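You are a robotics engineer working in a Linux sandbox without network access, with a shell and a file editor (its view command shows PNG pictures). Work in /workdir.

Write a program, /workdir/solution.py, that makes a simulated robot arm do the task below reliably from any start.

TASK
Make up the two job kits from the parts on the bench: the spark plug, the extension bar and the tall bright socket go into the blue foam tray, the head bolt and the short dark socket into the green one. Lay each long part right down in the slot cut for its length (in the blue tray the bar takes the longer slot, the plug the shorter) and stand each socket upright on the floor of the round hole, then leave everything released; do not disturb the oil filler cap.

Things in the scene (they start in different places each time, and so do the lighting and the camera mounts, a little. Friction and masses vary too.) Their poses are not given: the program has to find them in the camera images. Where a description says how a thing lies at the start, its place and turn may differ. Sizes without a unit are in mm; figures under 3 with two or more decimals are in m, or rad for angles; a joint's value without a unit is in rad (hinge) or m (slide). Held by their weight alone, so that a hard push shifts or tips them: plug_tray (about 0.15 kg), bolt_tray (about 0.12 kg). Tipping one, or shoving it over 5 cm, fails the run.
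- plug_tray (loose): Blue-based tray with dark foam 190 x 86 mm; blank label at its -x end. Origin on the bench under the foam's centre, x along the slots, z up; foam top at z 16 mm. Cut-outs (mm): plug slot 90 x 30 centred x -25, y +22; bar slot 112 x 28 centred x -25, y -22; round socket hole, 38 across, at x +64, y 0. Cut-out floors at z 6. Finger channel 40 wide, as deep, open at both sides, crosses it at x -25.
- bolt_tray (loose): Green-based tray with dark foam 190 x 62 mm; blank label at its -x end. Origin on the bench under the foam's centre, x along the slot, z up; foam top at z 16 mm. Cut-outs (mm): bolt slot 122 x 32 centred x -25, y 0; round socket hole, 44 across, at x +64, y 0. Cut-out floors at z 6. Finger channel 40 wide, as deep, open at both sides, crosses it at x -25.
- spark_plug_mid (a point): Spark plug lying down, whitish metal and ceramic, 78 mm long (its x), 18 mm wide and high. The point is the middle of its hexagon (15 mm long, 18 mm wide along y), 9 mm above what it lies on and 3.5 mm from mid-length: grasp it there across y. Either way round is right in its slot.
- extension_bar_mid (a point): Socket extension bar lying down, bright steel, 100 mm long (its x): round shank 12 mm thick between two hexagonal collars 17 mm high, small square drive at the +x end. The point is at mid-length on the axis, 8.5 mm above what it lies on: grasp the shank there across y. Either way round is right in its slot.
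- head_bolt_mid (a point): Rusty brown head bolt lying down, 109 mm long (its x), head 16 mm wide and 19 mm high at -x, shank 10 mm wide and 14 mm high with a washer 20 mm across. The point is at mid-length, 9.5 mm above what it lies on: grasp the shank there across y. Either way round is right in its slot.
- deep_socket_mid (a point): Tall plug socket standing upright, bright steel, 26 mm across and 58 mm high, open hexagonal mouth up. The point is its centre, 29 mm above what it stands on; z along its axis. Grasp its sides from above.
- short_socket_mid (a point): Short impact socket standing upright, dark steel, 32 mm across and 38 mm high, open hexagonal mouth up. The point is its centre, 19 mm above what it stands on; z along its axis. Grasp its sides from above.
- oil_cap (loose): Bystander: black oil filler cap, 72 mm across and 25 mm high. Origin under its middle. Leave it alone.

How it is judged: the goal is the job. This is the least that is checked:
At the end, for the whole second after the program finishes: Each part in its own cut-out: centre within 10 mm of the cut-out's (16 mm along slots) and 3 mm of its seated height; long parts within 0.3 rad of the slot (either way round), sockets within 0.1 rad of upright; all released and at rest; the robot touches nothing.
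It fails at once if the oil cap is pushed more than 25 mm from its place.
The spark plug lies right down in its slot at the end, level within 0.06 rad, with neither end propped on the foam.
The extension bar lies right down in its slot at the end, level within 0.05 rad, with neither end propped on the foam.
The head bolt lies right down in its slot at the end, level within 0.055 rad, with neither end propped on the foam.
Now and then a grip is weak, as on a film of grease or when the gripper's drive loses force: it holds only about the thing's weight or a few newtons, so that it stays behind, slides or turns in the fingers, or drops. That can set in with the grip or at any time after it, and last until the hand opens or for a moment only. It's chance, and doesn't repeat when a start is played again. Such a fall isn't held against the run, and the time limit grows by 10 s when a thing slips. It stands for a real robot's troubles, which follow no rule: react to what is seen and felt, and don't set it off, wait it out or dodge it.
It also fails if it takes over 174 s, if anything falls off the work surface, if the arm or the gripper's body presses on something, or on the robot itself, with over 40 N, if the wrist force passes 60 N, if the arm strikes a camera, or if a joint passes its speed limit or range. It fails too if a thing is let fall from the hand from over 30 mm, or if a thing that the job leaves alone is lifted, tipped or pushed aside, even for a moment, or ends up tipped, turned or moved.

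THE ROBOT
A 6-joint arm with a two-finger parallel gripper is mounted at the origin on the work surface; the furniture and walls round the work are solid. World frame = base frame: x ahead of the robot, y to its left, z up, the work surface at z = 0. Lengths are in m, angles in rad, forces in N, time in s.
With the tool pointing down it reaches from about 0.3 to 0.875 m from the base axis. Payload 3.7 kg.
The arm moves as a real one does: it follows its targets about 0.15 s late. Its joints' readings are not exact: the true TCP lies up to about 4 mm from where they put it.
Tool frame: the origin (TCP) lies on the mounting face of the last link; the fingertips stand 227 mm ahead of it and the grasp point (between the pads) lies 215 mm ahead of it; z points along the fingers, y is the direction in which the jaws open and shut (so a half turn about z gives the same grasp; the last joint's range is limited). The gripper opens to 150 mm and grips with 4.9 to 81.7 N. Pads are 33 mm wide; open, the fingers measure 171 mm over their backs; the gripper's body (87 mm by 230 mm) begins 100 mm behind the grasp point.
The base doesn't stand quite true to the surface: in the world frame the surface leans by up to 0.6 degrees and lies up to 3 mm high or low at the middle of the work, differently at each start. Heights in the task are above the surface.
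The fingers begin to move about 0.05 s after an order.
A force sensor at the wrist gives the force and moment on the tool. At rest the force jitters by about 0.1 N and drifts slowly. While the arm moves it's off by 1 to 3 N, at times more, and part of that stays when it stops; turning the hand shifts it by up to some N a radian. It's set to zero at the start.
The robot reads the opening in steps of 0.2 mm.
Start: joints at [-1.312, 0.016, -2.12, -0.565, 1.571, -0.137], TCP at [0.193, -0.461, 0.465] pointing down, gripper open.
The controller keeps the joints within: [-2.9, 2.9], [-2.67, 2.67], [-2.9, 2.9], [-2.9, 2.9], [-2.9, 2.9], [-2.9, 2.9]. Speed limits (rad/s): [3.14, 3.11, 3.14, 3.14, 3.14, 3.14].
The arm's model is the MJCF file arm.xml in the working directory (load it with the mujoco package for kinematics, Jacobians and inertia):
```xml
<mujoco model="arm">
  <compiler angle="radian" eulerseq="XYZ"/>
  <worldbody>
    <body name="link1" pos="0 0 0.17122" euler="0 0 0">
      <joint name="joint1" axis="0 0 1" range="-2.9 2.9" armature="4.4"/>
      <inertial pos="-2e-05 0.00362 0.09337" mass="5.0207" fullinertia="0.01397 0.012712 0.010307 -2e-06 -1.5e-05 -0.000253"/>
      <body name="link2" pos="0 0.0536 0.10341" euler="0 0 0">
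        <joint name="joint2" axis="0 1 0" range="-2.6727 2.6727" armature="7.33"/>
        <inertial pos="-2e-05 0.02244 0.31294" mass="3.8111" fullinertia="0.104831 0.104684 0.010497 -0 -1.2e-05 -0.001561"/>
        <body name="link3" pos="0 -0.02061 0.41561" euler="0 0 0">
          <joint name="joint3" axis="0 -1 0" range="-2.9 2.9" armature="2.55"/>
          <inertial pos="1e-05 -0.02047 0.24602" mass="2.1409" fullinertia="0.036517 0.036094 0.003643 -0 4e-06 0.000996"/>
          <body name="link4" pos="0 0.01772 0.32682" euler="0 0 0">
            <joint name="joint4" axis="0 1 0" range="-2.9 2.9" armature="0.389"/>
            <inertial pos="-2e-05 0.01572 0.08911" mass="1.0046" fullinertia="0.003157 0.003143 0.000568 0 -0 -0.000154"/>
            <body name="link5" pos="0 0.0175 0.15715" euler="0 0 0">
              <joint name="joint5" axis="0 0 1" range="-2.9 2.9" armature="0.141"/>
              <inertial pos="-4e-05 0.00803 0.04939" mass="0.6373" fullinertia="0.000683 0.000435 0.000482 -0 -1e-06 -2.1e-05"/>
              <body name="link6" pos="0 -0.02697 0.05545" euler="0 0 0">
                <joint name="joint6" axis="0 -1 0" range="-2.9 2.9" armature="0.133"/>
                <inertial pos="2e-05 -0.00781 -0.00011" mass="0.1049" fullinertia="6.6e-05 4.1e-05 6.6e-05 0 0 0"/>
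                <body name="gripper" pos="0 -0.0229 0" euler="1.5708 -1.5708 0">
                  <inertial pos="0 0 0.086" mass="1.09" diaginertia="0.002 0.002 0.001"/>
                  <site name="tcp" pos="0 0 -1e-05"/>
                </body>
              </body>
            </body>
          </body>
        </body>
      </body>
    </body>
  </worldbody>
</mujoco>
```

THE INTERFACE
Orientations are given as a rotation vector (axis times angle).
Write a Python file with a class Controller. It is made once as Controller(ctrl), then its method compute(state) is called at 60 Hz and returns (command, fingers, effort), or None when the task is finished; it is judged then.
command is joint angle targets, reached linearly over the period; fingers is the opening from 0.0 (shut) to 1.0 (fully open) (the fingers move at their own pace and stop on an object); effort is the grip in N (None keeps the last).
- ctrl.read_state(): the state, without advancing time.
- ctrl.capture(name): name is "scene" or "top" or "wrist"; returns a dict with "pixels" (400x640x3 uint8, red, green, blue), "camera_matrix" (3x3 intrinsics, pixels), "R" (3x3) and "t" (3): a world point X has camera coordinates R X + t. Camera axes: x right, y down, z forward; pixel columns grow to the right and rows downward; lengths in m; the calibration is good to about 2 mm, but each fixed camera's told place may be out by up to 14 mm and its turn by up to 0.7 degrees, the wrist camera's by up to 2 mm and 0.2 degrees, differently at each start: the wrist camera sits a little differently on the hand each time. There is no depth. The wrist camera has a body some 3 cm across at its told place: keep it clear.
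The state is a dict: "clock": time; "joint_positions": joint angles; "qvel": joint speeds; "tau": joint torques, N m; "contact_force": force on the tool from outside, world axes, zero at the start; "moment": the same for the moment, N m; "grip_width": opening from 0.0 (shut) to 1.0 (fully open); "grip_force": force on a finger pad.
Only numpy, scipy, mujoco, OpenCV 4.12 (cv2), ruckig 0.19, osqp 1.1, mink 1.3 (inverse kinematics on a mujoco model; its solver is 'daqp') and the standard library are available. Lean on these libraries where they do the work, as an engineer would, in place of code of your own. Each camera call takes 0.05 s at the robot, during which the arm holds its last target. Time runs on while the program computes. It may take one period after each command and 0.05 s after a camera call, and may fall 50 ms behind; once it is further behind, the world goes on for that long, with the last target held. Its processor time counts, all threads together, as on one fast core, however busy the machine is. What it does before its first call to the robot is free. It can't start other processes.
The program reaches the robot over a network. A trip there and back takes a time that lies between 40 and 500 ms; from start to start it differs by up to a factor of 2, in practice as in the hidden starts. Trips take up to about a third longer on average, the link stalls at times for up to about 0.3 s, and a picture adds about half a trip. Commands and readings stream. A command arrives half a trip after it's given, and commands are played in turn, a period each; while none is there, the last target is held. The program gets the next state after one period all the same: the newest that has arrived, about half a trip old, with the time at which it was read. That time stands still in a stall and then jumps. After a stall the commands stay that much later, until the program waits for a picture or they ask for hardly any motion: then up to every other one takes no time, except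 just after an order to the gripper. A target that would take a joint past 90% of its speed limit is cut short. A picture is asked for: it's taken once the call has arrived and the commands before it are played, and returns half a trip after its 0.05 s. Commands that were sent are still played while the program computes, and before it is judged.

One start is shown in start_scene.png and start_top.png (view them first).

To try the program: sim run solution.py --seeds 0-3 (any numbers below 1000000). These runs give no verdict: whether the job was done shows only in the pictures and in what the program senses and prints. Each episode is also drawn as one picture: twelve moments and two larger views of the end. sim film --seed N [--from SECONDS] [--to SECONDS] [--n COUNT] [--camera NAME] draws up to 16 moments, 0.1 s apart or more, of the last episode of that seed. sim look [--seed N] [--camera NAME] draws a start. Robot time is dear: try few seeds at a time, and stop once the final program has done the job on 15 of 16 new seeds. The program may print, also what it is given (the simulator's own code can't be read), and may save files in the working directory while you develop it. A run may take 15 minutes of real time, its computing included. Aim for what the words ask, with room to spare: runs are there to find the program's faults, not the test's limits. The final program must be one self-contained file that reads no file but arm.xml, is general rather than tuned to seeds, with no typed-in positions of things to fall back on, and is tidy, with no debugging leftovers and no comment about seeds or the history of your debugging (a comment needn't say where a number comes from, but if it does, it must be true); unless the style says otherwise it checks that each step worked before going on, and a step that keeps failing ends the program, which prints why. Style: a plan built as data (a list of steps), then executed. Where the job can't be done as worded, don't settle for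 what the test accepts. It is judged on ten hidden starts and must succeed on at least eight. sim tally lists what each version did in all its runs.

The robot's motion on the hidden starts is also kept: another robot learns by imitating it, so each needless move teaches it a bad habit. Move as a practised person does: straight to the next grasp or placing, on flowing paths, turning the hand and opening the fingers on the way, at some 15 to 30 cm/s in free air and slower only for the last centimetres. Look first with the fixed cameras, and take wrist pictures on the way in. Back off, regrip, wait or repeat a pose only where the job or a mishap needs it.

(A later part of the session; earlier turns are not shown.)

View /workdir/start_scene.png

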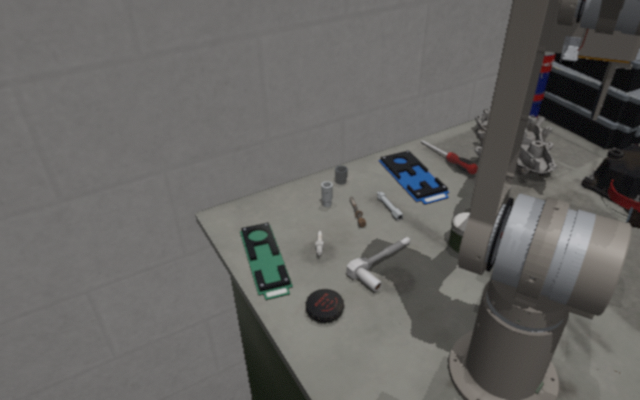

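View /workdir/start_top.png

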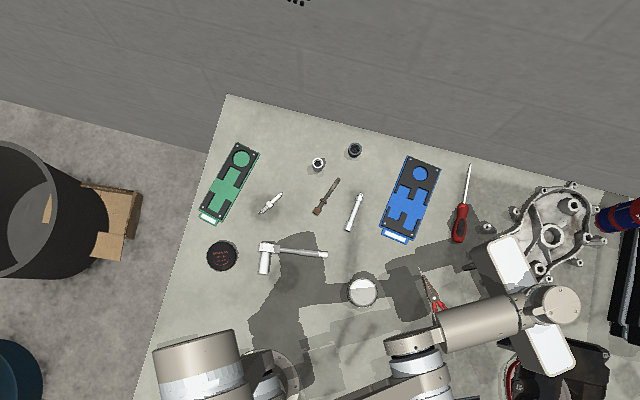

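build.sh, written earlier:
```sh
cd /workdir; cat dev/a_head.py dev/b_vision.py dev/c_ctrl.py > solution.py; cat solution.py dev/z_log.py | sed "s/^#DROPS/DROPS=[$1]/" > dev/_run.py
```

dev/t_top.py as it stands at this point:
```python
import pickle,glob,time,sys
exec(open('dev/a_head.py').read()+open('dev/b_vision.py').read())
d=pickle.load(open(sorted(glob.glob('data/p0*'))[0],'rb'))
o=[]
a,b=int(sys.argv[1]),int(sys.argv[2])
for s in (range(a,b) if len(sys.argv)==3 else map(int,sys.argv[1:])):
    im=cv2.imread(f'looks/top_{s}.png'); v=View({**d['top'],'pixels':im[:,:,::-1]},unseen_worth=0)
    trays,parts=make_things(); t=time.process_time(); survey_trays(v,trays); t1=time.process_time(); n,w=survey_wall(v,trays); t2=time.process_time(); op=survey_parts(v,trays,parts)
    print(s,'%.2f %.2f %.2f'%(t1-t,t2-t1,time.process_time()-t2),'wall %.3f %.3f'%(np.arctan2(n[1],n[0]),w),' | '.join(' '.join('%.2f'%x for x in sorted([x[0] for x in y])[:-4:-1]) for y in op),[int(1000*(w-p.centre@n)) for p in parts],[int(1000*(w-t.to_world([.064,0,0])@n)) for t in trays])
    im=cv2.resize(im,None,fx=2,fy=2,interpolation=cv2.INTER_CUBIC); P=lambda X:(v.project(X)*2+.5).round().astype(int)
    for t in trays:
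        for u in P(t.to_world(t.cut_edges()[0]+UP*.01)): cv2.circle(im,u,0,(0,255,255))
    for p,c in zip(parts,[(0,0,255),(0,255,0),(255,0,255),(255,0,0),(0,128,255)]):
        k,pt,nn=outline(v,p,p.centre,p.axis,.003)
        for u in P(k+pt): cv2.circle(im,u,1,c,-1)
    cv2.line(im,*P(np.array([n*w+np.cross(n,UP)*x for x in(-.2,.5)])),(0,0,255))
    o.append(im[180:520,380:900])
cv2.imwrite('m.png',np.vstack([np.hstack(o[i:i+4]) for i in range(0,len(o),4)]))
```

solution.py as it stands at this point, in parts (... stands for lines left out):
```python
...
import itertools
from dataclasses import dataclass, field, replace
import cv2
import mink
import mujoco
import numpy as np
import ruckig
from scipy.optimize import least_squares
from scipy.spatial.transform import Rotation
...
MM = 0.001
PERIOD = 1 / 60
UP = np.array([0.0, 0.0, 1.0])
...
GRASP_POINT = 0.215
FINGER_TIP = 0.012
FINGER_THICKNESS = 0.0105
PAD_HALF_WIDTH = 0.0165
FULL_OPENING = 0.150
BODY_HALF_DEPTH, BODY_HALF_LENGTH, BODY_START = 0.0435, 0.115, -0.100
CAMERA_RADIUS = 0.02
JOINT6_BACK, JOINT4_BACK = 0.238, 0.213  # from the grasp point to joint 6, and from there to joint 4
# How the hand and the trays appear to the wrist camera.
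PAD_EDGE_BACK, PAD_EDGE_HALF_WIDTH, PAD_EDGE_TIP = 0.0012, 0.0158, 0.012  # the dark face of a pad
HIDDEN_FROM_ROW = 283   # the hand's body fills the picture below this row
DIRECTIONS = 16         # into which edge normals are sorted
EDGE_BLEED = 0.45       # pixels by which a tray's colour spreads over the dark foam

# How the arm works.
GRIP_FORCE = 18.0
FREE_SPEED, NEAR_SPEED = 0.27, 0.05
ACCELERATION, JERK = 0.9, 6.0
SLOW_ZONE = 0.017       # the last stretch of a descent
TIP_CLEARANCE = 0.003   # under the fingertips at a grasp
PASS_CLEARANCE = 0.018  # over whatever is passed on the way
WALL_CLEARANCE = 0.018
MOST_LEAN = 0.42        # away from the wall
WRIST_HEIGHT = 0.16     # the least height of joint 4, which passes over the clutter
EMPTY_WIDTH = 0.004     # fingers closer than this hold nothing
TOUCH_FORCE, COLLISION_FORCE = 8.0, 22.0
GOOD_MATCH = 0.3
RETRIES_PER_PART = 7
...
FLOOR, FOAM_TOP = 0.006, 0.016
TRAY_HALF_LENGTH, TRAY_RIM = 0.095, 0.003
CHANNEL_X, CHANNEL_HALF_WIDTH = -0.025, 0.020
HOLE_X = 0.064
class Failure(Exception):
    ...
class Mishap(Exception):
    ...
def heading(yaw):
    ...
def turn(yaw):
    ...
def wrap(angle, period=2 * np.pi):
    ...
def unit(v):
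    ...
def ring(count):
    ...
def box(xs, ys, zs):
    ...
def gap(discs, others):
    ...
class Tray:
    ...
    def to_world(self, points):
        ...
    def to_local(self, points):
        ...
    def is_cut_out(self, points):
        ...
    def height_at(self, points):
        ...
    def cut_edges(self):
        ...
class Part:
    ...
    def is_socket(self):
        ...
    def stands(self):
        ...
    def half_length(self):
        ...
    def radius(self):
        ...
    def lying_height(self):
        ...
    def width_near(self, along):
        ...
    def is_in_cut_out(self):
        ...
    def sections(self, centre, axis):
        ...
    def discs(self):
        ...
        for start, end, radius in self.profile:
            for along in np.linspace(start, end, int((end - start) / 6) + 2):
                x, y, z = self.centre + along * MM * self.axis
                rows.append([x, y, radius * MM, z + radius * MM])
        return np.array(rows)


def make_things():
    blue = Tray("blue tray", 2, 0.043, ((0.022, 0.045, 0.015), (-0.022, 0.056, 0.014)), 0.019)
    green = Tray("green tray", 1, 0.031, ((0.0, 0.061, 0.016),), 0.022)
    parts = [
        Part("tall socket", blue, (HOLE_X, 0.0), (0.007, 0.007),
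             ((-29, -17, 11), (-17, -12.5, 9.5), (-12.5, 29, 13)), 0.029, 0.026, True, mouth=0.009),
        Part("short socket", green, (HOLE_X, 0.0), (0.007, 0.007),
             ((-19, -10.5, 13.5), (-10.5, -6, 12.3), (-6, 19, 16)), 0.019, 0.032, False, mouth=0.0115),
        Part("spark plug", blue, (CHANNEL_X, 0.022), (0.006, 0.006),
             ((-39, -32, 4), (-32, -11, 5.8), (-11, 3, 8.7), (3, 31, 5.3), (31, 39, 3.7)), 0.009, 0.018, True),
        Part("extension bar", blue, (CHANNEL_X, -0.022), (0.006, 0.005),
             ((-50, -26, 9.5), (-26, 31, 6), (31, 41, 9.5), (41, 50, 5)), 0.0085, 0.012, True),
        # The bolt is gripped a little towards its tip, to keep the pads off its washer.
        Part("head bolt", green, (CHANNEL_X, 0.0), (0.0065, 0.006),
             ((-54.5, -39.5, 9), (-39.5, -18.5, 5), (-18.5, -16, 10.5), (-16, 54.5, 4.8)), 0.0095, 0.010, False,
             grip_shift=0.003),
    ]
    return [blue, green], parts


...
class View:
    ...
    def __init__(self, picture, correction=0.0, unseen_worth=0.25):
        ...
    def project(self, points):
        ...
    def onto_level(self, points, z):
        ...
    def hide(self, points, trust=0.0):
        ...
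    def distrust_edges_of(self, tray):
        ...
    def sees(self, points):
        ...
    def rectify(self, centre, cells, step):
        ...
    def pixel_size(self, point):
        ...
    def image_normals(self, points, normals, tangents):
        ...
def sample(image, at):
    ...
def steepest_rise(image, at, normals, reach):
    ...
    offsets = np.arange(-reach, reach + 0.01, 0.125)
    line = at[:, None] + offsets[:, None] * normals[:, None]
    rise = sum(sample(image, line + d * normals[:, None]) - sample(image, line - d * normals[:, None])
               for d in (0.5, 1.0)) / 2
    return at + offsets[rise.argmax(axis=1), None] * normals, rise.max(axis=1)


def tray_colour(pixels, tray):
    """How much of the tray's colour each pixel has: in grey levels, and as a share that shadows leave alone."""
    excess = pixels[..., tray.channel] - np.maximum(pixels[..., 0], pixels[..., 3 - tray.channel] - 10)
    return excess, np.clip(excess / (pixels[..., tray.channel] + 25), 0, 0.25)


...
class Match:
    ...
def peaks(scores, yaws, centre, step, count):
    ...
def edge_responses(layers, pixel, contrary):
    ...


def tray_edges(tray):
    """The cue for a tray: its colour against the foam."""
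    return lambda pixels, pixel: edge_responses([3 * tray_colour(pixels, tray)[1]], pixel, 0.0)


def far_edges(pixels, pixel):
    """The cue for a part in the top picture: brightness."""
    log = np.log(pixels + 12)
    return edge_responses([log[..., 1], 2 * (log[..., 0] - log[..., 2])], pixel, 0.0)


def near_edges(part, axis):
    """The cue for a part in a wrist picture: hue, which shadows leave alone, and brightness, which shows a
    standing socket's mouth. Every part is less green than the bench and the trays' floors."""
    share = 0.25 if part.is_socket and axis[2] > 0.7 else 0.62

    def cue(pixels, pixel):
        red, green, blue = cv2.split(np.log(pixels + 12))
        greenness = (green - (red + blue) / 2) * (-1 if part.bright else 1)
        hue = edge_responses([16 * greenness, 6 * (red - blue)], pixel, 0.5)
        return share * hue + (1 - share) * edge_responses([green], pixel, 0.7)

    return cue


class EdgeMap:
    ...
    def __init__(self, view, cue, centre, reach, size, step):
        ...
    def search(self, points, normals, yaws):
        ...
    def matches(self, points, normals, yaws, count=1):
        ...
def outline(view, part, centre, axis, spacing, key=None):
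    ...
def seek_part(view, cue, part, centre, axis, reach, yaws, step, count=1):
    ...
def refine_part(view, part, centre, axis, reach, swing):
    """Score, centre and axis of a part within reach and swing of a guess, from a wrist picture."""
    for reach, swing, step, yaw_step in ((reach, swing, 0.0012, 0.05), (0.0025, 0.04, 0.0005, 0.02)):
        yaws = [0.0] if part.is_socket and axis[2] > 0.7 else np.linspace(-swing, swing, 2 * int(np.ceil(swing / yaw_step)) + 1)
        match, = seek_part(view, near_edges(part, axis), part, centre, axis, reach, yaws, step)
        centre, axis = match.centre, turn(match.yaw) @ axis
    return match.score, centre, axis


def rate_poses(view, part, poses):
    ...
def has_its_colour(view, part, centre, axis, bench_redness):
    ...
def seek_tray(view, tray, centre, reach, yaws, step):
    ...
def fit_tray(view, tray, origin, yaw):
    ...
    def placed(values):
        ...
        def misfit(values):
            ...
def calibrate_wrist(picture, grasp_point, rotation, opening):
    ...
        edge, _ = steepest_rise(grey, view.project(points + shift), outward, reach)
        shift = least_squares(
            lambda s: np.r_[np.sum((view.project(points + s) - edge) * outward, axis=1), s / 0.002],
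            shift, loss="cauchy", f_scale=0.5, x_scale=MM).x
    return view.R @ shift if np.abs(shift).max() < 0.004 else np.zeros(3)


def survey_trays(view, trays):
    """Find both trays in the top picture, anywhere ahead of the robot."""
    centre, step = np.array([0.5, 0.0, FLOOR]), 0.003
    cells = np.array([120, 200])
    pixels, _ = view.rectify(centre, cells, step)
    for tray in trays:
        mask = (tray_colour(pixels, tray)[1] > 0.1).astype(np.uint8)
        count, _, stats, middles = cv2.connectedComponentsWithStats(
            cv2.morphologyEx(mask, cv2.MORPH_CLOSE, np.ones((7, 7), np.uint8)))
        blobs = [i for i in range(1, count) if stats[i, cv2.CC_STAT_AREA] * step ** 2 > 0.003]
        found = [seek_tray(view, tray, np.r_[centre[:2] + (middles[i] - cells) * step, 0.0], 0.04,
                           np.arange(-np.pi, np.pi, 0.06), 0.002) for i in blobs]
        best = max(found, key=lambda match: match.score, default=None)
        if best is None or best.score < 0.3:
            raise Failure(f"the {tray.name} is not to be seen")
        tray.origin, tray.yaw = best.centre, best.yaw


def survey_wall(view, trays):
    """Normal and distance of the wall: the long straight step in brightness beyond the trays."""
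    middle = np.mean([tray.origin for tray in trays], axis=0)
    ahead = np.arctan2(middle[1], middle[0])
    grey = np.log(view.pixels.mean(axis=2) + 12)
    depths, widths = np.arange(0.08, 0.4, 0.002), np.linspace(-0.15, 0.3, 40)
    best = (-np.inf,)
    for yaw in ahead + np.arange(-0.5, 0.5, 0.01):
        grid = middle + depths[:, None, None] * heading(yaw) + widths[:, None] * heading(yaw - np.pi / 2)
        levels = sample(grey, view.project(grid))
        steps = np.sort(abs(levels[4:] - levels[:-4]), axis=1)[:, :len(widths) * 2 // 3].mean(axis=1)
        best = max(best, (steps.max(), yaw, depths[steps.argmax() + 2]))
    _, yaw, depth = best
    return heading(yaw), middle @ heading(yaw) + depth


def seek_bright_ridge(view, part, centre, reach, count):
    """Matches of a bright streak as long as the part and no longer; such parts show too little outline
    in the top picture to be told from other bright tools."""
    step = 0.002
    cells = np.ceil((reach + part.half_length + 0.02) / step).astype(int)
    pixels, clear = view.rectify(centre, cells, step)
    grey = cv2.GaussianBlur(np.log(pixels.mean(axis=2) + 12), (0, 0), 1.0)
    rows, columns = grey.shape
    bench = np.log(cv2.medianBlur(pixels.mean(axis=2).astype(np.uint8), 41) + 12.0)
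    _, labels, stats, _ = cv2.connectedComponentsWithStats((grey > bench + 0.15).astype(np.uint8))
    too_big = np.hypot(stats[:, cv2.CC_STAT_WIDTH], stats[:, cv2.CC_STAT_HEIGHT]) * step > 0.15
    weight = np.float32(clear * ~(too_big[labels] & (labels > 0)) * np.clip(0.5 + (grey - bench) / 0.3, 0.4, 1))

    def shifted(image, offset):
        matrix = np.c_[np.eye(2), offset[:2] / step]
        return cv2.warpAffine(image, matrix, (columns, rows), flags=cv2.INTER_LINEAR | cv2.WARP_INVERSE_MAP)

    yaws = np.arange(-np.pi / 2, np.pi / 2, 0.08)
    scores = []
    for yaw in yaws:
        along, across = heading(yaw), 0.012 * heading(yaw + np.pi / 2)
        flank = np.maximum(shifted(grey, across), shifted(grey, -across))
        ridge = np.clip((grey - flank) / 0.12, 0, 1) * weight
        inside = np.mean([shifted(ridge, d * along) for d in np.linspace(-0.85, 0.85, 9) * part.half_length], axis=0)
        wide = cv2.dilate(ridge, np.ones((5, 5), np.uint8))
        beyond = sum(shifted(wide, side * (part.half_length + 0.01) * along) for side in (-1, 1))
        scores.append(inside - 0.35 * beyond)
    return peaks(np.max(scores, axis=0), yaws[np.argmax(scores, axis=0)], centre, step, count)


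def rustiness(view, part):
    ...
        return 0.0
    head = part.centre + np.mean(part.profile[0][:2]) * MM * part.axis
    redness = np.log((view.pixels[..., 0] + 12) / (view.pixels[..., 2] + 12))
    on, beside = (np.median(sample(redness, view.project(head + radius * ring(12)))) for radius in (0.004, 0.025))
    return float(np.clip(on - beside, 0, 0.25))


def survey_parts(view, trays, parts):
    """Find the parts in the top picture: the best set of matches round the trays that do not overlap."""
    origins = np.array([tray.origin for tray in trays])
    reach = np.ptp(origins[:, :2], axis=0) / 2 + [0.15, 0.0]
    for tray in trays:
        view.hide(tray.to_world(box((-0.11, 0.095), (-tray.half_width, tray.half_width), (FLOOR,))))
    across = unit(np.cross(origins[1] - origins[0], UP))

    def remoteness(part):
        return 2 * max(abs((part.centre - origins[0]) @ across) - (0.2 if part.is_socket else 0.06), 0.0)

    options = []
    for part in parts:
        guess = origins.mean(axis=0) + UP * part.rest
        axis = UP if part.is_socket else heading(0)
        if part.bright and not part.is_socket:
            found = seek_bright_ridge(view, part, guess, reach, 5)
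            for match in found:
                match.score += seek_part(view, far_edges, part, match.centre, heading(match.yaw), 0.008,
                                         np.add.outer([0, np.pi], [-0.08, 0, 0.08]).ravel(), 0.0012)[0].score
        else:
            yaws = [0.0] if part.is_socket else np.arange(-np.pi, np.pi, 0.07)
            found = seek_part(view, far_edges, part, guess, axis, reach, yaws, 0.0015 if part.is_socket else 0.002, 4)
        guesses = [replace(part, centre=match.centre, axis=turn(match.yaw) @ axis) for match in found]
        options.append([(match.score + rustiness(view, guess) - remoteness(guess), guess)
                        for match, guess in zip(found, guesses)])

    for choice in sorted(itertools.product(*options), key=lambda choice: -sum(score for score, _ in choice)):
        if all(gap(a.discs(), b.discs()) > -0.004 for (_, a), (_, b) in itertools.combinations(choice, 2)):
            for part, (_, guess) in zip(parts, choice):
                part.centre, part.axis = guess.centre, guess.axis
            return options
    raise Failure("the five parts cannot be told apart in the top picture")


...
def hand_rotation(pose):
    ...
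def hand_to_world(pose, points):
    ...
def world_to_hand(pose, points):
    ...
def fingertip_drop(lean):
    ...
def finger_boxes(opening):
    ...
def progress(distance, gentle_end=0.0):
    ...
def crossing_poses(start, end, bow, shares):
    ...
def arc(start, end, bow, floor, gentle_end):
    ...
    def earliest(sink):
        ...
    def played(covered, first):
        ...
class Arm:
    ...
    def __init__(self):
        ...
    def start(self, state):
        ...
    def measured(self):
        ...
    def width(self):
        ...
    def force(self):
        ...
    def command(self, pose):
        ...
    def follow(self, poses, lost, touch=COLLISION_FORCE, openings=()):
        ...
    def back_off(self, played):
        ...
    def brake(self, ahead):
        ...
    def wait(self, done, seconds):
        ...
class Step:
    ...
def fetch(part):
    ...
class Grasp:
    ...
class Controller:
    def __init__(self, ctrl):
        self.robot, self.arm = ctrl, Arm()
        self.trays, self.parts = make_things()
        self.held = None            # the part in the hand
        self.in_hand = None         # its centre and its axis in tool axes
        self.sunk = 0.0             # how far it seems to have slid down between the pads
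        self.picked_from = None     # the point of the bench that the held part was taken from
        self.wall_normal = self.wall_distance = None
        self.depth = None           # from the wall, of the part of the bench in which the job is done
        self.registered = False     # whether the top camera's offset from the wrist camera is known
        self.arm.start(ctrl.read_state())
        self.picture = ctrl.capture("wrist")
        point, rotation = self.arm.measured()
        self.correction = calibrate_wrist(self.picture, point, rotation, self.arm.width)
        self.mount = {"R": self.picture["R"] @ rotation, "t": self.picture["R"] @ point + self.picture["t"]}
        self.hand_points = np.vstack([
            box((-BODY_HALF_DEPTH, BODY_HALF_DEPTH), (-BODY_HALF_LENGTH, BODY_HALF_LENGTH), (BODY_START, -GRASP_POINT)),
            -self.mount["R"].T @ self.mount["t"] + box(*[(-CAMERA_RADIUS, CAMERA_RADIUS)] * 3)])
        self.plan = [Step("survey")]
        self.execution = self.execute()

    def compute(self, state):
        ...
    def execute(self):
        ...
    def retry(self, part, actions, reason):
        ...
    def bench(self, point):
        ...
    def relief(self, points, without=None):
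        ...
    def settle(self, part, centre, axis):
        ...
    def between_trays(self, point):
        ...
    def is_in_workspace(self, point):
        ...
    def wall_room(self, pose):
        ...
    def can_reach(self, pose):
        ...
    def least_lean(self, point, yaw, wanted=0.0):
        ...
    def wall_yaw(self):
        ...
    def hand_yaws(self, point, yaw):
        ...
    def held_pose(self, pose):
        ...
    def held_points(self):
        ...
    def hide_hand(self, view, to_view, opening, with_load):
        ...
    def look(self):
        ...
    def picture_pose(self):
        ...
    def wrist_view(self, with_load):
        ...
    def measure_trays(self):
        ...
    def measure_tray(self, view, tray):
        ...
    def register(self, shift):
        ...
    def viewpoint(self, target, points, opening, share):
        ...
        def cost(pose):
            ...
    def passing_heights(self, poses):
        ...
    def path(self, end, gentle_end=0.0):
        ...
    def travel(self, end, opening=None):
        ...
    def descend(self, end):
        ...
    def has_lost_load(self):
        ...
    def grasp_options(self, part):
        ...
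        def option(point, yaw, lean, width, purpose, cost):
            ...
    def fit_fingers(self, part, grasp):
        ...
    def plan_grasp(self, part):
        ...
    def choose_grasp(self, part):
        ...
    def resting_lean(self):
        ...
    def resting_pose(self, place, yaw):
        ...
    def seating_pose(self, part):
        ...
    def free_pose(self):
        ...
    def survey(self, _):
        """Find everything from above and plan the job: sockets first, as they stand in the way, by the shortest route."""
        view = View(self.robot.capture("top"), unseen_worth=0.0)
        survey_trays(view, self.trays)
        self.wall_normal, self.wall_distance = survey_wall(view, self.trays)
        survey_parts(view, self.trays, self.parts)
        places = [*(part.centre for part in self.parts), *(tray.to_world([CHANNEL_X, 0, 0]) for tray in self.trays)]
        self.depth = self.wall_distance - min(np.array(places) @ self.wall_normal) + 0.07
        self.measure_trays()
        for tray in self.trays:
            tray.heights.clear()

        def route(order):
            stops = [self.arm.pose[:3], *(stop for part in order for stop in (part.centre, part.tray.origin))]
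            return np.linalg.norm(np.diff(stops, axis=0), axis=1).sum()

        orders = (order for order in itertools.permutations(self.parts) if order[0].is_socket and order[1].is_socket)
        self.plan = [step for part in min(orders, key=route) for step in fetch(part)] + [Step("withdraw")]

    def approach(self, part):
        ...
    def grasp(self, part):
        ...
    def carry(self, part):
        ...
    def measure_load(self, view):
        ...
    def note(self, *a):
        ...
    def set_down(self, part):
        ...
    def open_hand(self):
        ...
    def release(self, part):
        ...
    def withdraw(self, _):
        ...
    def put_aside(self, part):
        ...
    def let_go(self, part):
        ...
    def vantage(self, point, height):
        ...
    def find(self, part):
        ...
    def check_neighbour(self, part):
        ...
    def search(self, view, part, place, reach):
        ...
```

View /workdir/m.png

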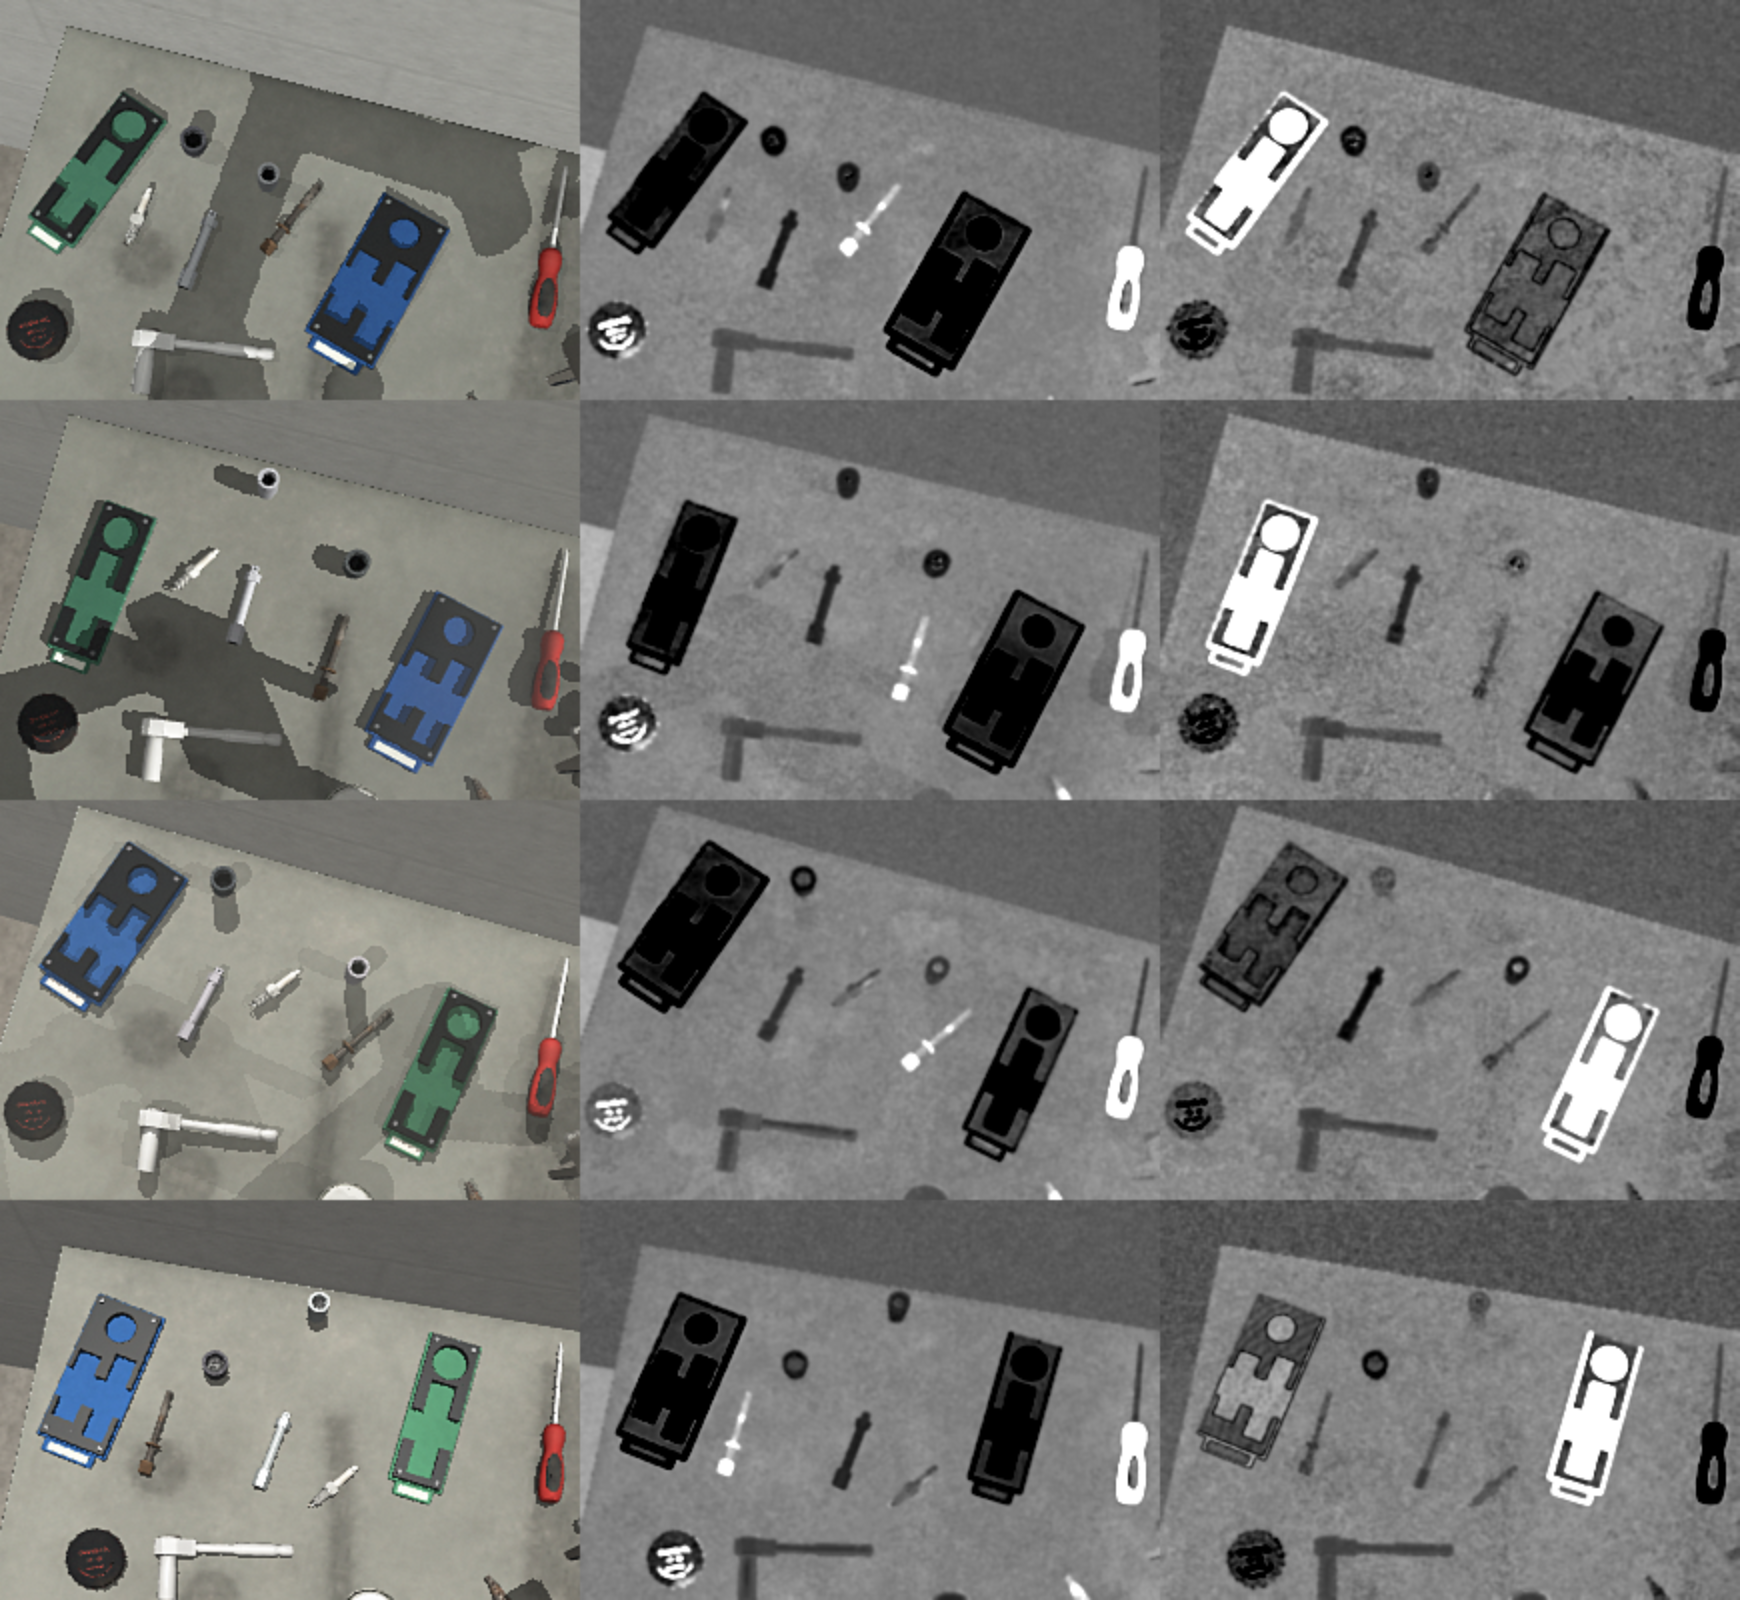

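```bash
cd /workdir; cp solution.py dev/old_solution.py; python - <<'E'
s=open('dev/b_vision.py').read()
a=s.index("def seek_bright_ridge"); b=s.index("    for choice in sorted(")
s=s[:a]+'''def seek_streak(view, part, centre, reach, count):
    """Matches of a streak of the part's colour that is as long as the part and no longer.

    In the top picture a long part shows too little outline to be told from a tool's handle by that alone."""
    step = 0.002
    cells = np.ceil((reach + part.half_length + 0.02) / step).astype(int)
    pixels, clear = view.rectify(centre, cells, step)
    brightness, redness, greenness = (cv2.GaussianBlur(layer, (0, 0), 1.2) for layer in colour_layers(pixels))
    cues = [(0.7, -(redness + 3 * greenness) / 0.035), (0.3, brightness / 0.12)] if part.bright else [(1.0, redness / 0.06)]

    def shifted(image, offset):
        x, y = np.round(offset[:2] / step).astype(int)
        return np.roll(image, (-y, -x), axis=(0, 1))

    yaws = np.arange(-np.pi / 2, np.pi / 2, 0.08)
    scores = []
    for yaw in yaws:
        along, across = heading(yaw), 0.013 * heading(yaw + np.pi / 2)
        streak = clear * sum(weight * np.clip(cue - np.maximum(shifted(cue, across), shifted(cue, -across)), 0, 1)
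                             for weight, cue in cues)
        inside = sum(shifted(streak, share * part.half_length * along) for share in np.linspace(-0.85, 0.85, 9)) / 9
        wide = cv2.dilate(streak, np.ones((5, 5), np.uint8))
        beyond = sum(shifted(wide, side * (part.half_length + 0.01) * along) for side in (-1, 1))
        scores.append(inside - 0.35 * beyond)
    return peaks(np.max(scores, axis=0), yaws[np.argmax(scores, axis=0)], centre, step, count)


def survey_parts(view, trays, parts):
    """Find the parts in the top picture: the best set of matches between the trays that do not overlap."""
    origins = np.array([tray.origin for tray in trays])
    reach = np.ptp(origins[:, :2], axis=0) / 2 + [0.15, 0.0]
    across = unit(np.cross(origins[1] - origins[0], UP))
    for tray in trays:
        view.hide(tray.to_world(box((-0.11, TRAY_HALF_LENGTH), (-tray.half_width, tray.half_width), (FLOOR,))))

    def socket_options(part, guess):
        for match in seek_part(view, rim_edges, part, guess, UP, reach, [0.0], 0.0015, 3):
            yield match.score, replace(part, centre=match.centre, axis=UP)

    def long_options(part, guess):
        turns = np.add.outer([0, np.pi], [-0.08, 0, 0.08]).ravel()
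        for streak in seek_streak(view, part, guess, reach, 4):
            axis = heading(streak.yaw)
            match, = seek_part(view, part_edges(part, axis), part, streak.centre, axis, 0.008, turns, 0.0015)
            remoteness = max(abs((match.centre - origins[0]) @ across) - 0.06, 0.0)
            yield streak.score + match.score - 2 * remoteness, replace(part, centre=match.centre, axis=turn(match.yaw) @ axis)

    options = [list((socket_options if part.is_socket else long_options)(part, origins.mean(axis=0) + UP * part.rest))
               for part in parts]
'''+s[b:]
s=s.replace("def tray_colour(",'''def colour_layers(pixels):
    """Brightness, redness and greenness on a log scale. Shadows leave the last two all but alone."""
    red, green, blue = np.moveaxis(np.log(pixels + 12), -1, 0)
    return green, red - blue, green - (red + blue) / 2


def tray_colour(''')
s=s.replace('''def far_edges(pixels, pixel):
    """The cue for a part in the top picture: brightness."""
    log = np.log(pixels + 12)
    return edge_responses([log[..., 1], 2 * (log[..., 0] - log[..., 2])], pixel, 0.0)''','''def rim_edges(pixels, pixel):
    """The cue for a socket in the top picture: strictly by brightness, which tells the two apart."""
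    brightness, redness, _ = colour_layers(pixels)
    return edge_responses([brightness, 3 * redness], pixel, 0.0)''')
s=s.replace('''        red, green, blue = cv2.split(np.log(pixels + 12))
        greenness = (green - (red + blue) / 2) * (-1 if part.bright else 1)
        hue = edge_responses([16 * greenness, 6 * (red - blue)], pixel, 0.5)
        return share * hue + (1 - share) * edge_responses([green], pixel, 0.7)''','''        brightness, redness, greenness = colour_layers(pixels)
        hue = edge_responses([(-16 if part.bright else 16) * greenness, 6 * redness], pixel, 0.5)
        return share * hue + (1 - share) * edge_responses([brightness], pixel, 0.7)''').replace("near_edges","part_edges").replace('''The cue for a part in a wrist picture: hue, which shadows leave alone, and brightness, which shows a
    standing socket's mouth. Every part is less green than the bench and the trays' floors.''','''The cue for a part: hue, and brightness, which shows a standing socket's mouth.

    As a rule a part is less green than the bench and the trays' floors.''')
s=s.replace("the long straight step in brightness beyond","the long straight step in hue beyond").replace("    grey = np.log(view.pixels.mean(axis=2) + 12)\n    depths","    _, redness, greenness = colour_layers(cv2.GaussianBlur(view.pixels, (0, 0), 0.7))\n    hue = redness + 3 * greenness\n    depths").replace("levels = sample(grey, view.project(grid))","levels = sample(hue, view.project(grid))").replace("steps = np.sort(abs(levels[4:] - levels[:-4]), axis=1)[:, :len(widths) * 2 // 3].mean(axis=1)","steps = np.clip(levels[:-4] - levels[4:], -0.08, 0.08).mean(axis=1)")
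open('dev/b_vision.py','w').write(s)
s=open('dev/c_ctrl.py').read().replace("near_edges","part_edges"); open('dev/c_ctrl.py','w').write(s)
s=open('dev/a_head.py').read().replace("GRIP_FORCE = 18.0","GRIP_FORCE = 14.0"); open('dev/a_head.py','w').write(s)
E
sh dev/build.sh; cat > dev/cmp.py <<'E'
import pickle,glob,time,cv2,numpy as np
from multiprocessing import Pool
A={'__name__':'__main__'};B={'__name__':'__main__'}; exec(open('dev/old_solution.py').read(),A); exec(open('solution.py').read(),B)
d=pickle.load(open(sorted(glob.glob('data/p0*'))[0],'rb'))
def one(s):
    im=cv2.imread(f'looks/top_{s}.png'); R=[]
    for M in(A,B):
        t=time.process_time(); v=M['View']({**d['top'],'pixels':im[:,:,::-1]},unseen_worth=0); trays,parts=M['make_things'](); M['survey_trays'](v,trays); n,w=M['survey_wall'](v,trays); op=M['survey_parts'](v,trays,parts); R.append((parts,n,w,op,time.process_time()-t))
    dp=[np.linalg.norm(a.centre-b.centre)*1000 for a,b in zip(R[0][0],R[1][0])]
    dw=[1000*((R[0][2]-p.centre@R[0][1])-(R[1][2]-p.centre@R[1][1])) for p in R[0][0][:2]]
    # margin over the best candidate that is not on one of the five parts
    mg=[max(sc for sc,g in o if np.linalg.norm(g.centre-p.centre)<1e-6)-max([sc for sc,g in o if all(B['gap'](g.discs(),q.discs())>-.004 for q in R[1][0])],default=0) for p,o in zip(R[1][0],R[1][3])]
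    return s,dp,dw,mg,R[1][4],[p.axis[0] for p in R[1][0]]
with Pool(4) as P: res=P.map(one,range(140))
np.set_printoptions(precision=2,suppress=True)
for s,dp,dw,mg,t,ax in res:
    if max(dp)>12 or max(map(abs,dw))>4 or min(mg)<.08: print(s,np.array(dp),np.array(dw),np.array(mg))
print('min margins',np.min([r[3] for r in res],0),'time',np.mean([r[4] for r in res]),'flipped',np.sum(np.array([r[5] for r in res])<-.1,0),'dw',np.mean([r[2] for r in res]))
E
python dev/cmp.py
```

```text
2 [ 0.    0.   14.15  1.    3.2 ] [-4. -4.] [0.37 0.38 0.6  0.64 0.96]
4 [0.   0.   1.12 2.5  1.12] [-4. -4.] [0.45 0.61 0.42 0.52 1.06]
6 [ 0.    0.   14.15  1.58  1.5 ] [-1.71 -2.6 ] [0.52 0.41 0.55 0.55 0.75]
7 [0.   0.   6.26 2.   0.71] [-4. -4.] [0.46 0.39 0.42 0.49 0.7 ]
10 [ 1.5   0.   13.9   0.71  0.71] [-4. -4.] [0.48 0.62 0.5  0.53 0.64]
11 [0.   0.   5.5  4.47 0.5 ] [-4.15 -5.06] [0.42 0.33 0.54 0.52 0.4 ]
13 [0.   0.   2.06 2.83 0.5 ] [-4. -4.] [0.52 0.41 0.48 0.41 0.56]
14 [0.  0.  5.  2.5 0.5] [-4. -4.] [0.46 0.34 0.5  0.42 0.39]
18 [0.   0.   8.86 0.   1.58] [-4. -4.] [0.43 0.57 0.41 0.62 0.62]
20 [0.   0.   2.69 1.12 4.5 ] [-4. -4.] [0.44 0.24 0.64 0.58 0.38]
24 [ 0.   0.  13.   2.5  0.5] [-2. -2.] [0.45 0.41 0.43 0.48 0.58]
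26 [0.   1.5  3.35 2.   0.71] [-4. -4.] [0.5  0.42 0.4  0.6  0.42]
36 [ 0.    0.   12.38  1.8   2.12] [-2. -2.] [0.51 0.44 0.33 0.54 0.27]
37 [0.   0.   1.58 2.83 1.  ] [-4. -4.] [0.45 0.4  0.43 0.54 0.39]
39 [ 0.    0.   10.26  0.71  0.  ] [-4. -4.] [0.45 0.42 0.41 0.58 1.13]
40 [0.   0.   2.83 2.5  0.71] [-4. -4.] [0.5  0.41 0.39 0.5  0.36]
41 [ 0.    0.   13.45  3.81  0.71] [-3.8  -2.93] [0.49 0.36 0.6  0.67 0.46]
44 [0.   0.   4.   3.04 1.58] [-4. -4.] [0.42 0.37 0.62 0.58 0.69]
47 [0.   0.   6.8  2.24 0.  ] [-4. -4.] [0.47 0.41 0.43 0.43 0.64]
50 [0.   0.   6.1  1.   1.58] [-6.46 -5.1 ] [0.44 0.27 0.44 0.66 0.61]
55 [ 0.    0.   13.04  1.12  0.71] [0. 0.] [0.49 0.31 0.51 0.59 1.05]
56 [ 0.    0.   14.43  4.47  0.5 ] [-6.7  -5.82] [0.42 0.36 0.46 0.5  0.71]
57 [0.   0.   6.8  0.71 0.5 ] [-4. -4.] [0.44 0.38 0.57 0.79 0.67]
58 [0.   0.   4.03 1.8  1.5 ] [-4. -4.] [0.5  0.38 0.64 0.53 0.4 ]
60 [0.   0.   8.38 0.5  7.16] [-0.7 -2.1] [0.46 0.38 0.47 0.56 0.04]
61 [0.   0.   3.04 4.03 0.  ] [-5.03 -3.89] [0.46 0.35 0.59 0.58 0.71]
62 [ 0.    0.   13.09  1.    1.12] [-2. -2.] [0.45 0.42 0.47 0.49 0.81]
63 [0.   0.   6.1  5.32 2.12] [-3.67 -4.11] [0.5  0.42 0.42 0.52 0.46]
64 [ 0.   0.  12.5  0.5  0. ] [-2. -2.] [0.48 0.34 0.28 0.53 0.94]
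65 [0.   0.   7.81 7.16 2.  ] [-4. -4.] [0.41 0.35 0.65 0.59 1.07]
68 [ 0.    0.   14.56  3.04  2.06] [-4. -4.] [0.46 0.4  0.34 0.65 0.4 ]
72 [0.   0.   3.2  3.81 0.5 ] [-4. -4.] [0.42 0.35 0.49 0.46 0.49]
73 [0.   0.   8.5  7.91 2.06] [-4. -4.] [0.47 0.34 0.48 0.52 0.53]
74 [0.   0.   6.1  4.03 0.  ] [-4. -4.] [0.41 0.29 0.47 0.49 0.57]
75 [0.   0.   3.35 7.28 0.5 ] [-4. -4.] [0.49 0.27 0.36 0.55 0.99]
76 [0.   0.   7.38 6.52 0.5 ] [-4. -4.] [0.38 0.39 0.38 0.51 0.81]
79 [0.   0.   4.27 2.   1.41] [-4. -4.] [0.46 0.37 0.51 0.63 0.56]
81 [0.  0.  8.9 3.  1.8] [-3.92 -5.32] [0.47 0.38 0.47 0.57 0.63]
86 [0.   0.   6.4  5.32 0.  ] [-3.38 -4.75] [0.46 0.71 0.53 0.65 0.19]
87 [0.   0.   2.69 3.91 2.83] [-3.8  -5.03] [0.38 0.35 0.44 0.59 0.46]
94 [  1.5    0.   259.03   3.81   2.  ] [-6. -6.] [0.46 0.29 0.71 0.54 0.4 ]
95 [0.   0.   5.41 0.   2.06] [-4. -4.] [0.48 0.55 0.58 0.58 0.3 ]
96 [0.   0.   3.35 2.5  2.5 ] [-4. -4.] [0.47 0.36 0.56 0.66 1.17]
97 [0.   0.   7.38 2.55 1.  ] [-4. -4.] [0.45 0.4  0.39 0.5  0.35]
98 [0.   0.   5.83 2.5  0.  ] [-4. -4.] [0.48 0.43 0.39 0.4  0.35]
100 [ 0.    0.   12.62  1.12  1.8 ] [-2. -2.] [0.49 0.43 0.33 0.57 0.66]
101 [0.   0.   9.71 1.8  2.  ] [-3.57 -4.38] [0.45 0.38 0.4  0.59 0.64]
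102 [ 0.    0.   11.07  2.69  0.5 ] [-4. -4.] [0.49 0.31 0.49 0.51 0.27]
104 [0.   0.   6.73 1.5  0.71] [-3.89 -5.17] [0.45 0.38 0.5  0.56 0.78]
106 [  0.     0.     3.   289.18   0.5 ] [1.76 2.75] [0.39 0.29 1.34 0.34 1.09]
107 [ 0.    0.   10.82  4.03  0.71] [-4.35 -3.58] [0.46 0.4  0.37 0.58 0.67]
108 [0.   0.   7.21 1.8  0.71] [-3.72 -4.52] [0.46 0.34 0.48 0.59 0.57]
110 [0.   0.   8.2  3.54 1.12] [-4. -4.] [0.4  0.29 0.48 0.57 0.45]
112 [0.   0.   6.   2.69 1.  ] [-4. -4.] [0.44 0.6  0.48 0.42 0.98]
117 [  0.     0.   274.09   0.     1.58] [-6. -6.] [0.38 0.3  0.78 0.65 0.92]
121 [  0.     0.   186.45   1.58   1.58] [4. 4.] [0.42 0.59 0.35 0.42 0.12]
124 [0.   0.   8.75 4.95 0.  ] [-4. -4.] [0.46 0.36 0.36 0.51 0.37]
126 [0.   0.   3.91 1.58 1.58] [-4. -4.] [0.43 0.42 0.39 0.5  0.79]
127 [0.   0.   7.83 1.41 0.71] [-4.32 -3.84] [0.46 0.48 0.5  0.62 0.71]
129 [0.   0.   1.5  1.   2.24] [-4.25 -3.79] [0.47 0.59 0.32 0.59 0.59]
133 [0.   0.   8.06 4.72 1.12] [-4. -4.] [0.44 0.43 0.36 0.65 0.39]
134 [0.   0.   7.65 1.5  0.  ] [-4. -4.] [0.44 0.42 0.49 0.56 0.66]
135 [  0.     0.   259.93   5.1    0.5 ] [-4. -4.] [0.44 0.34 0.09 0.6  0.71]
136 [ 0.    0.   14.21  4.03  0.71] [-2. -2.] [0.47 0.46 0.39 0.48 1.  ]
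137 [ 1.5   0.   12.53  3.5   0.5 ] [-2.21 -0.91] [0.44 0.41 0.39 0.55 0.8 ]
138 [0.   1.5  7.16 0.5  0.  ] [-4. -4.] [0.45 0.43 0.38 0.58 0.56]
min margins [0.12 0.22 0.09 0.34 0.04] time 0.22304929475000013 flipped [0 0 1 1 0] dw -2.6052106023599872
```

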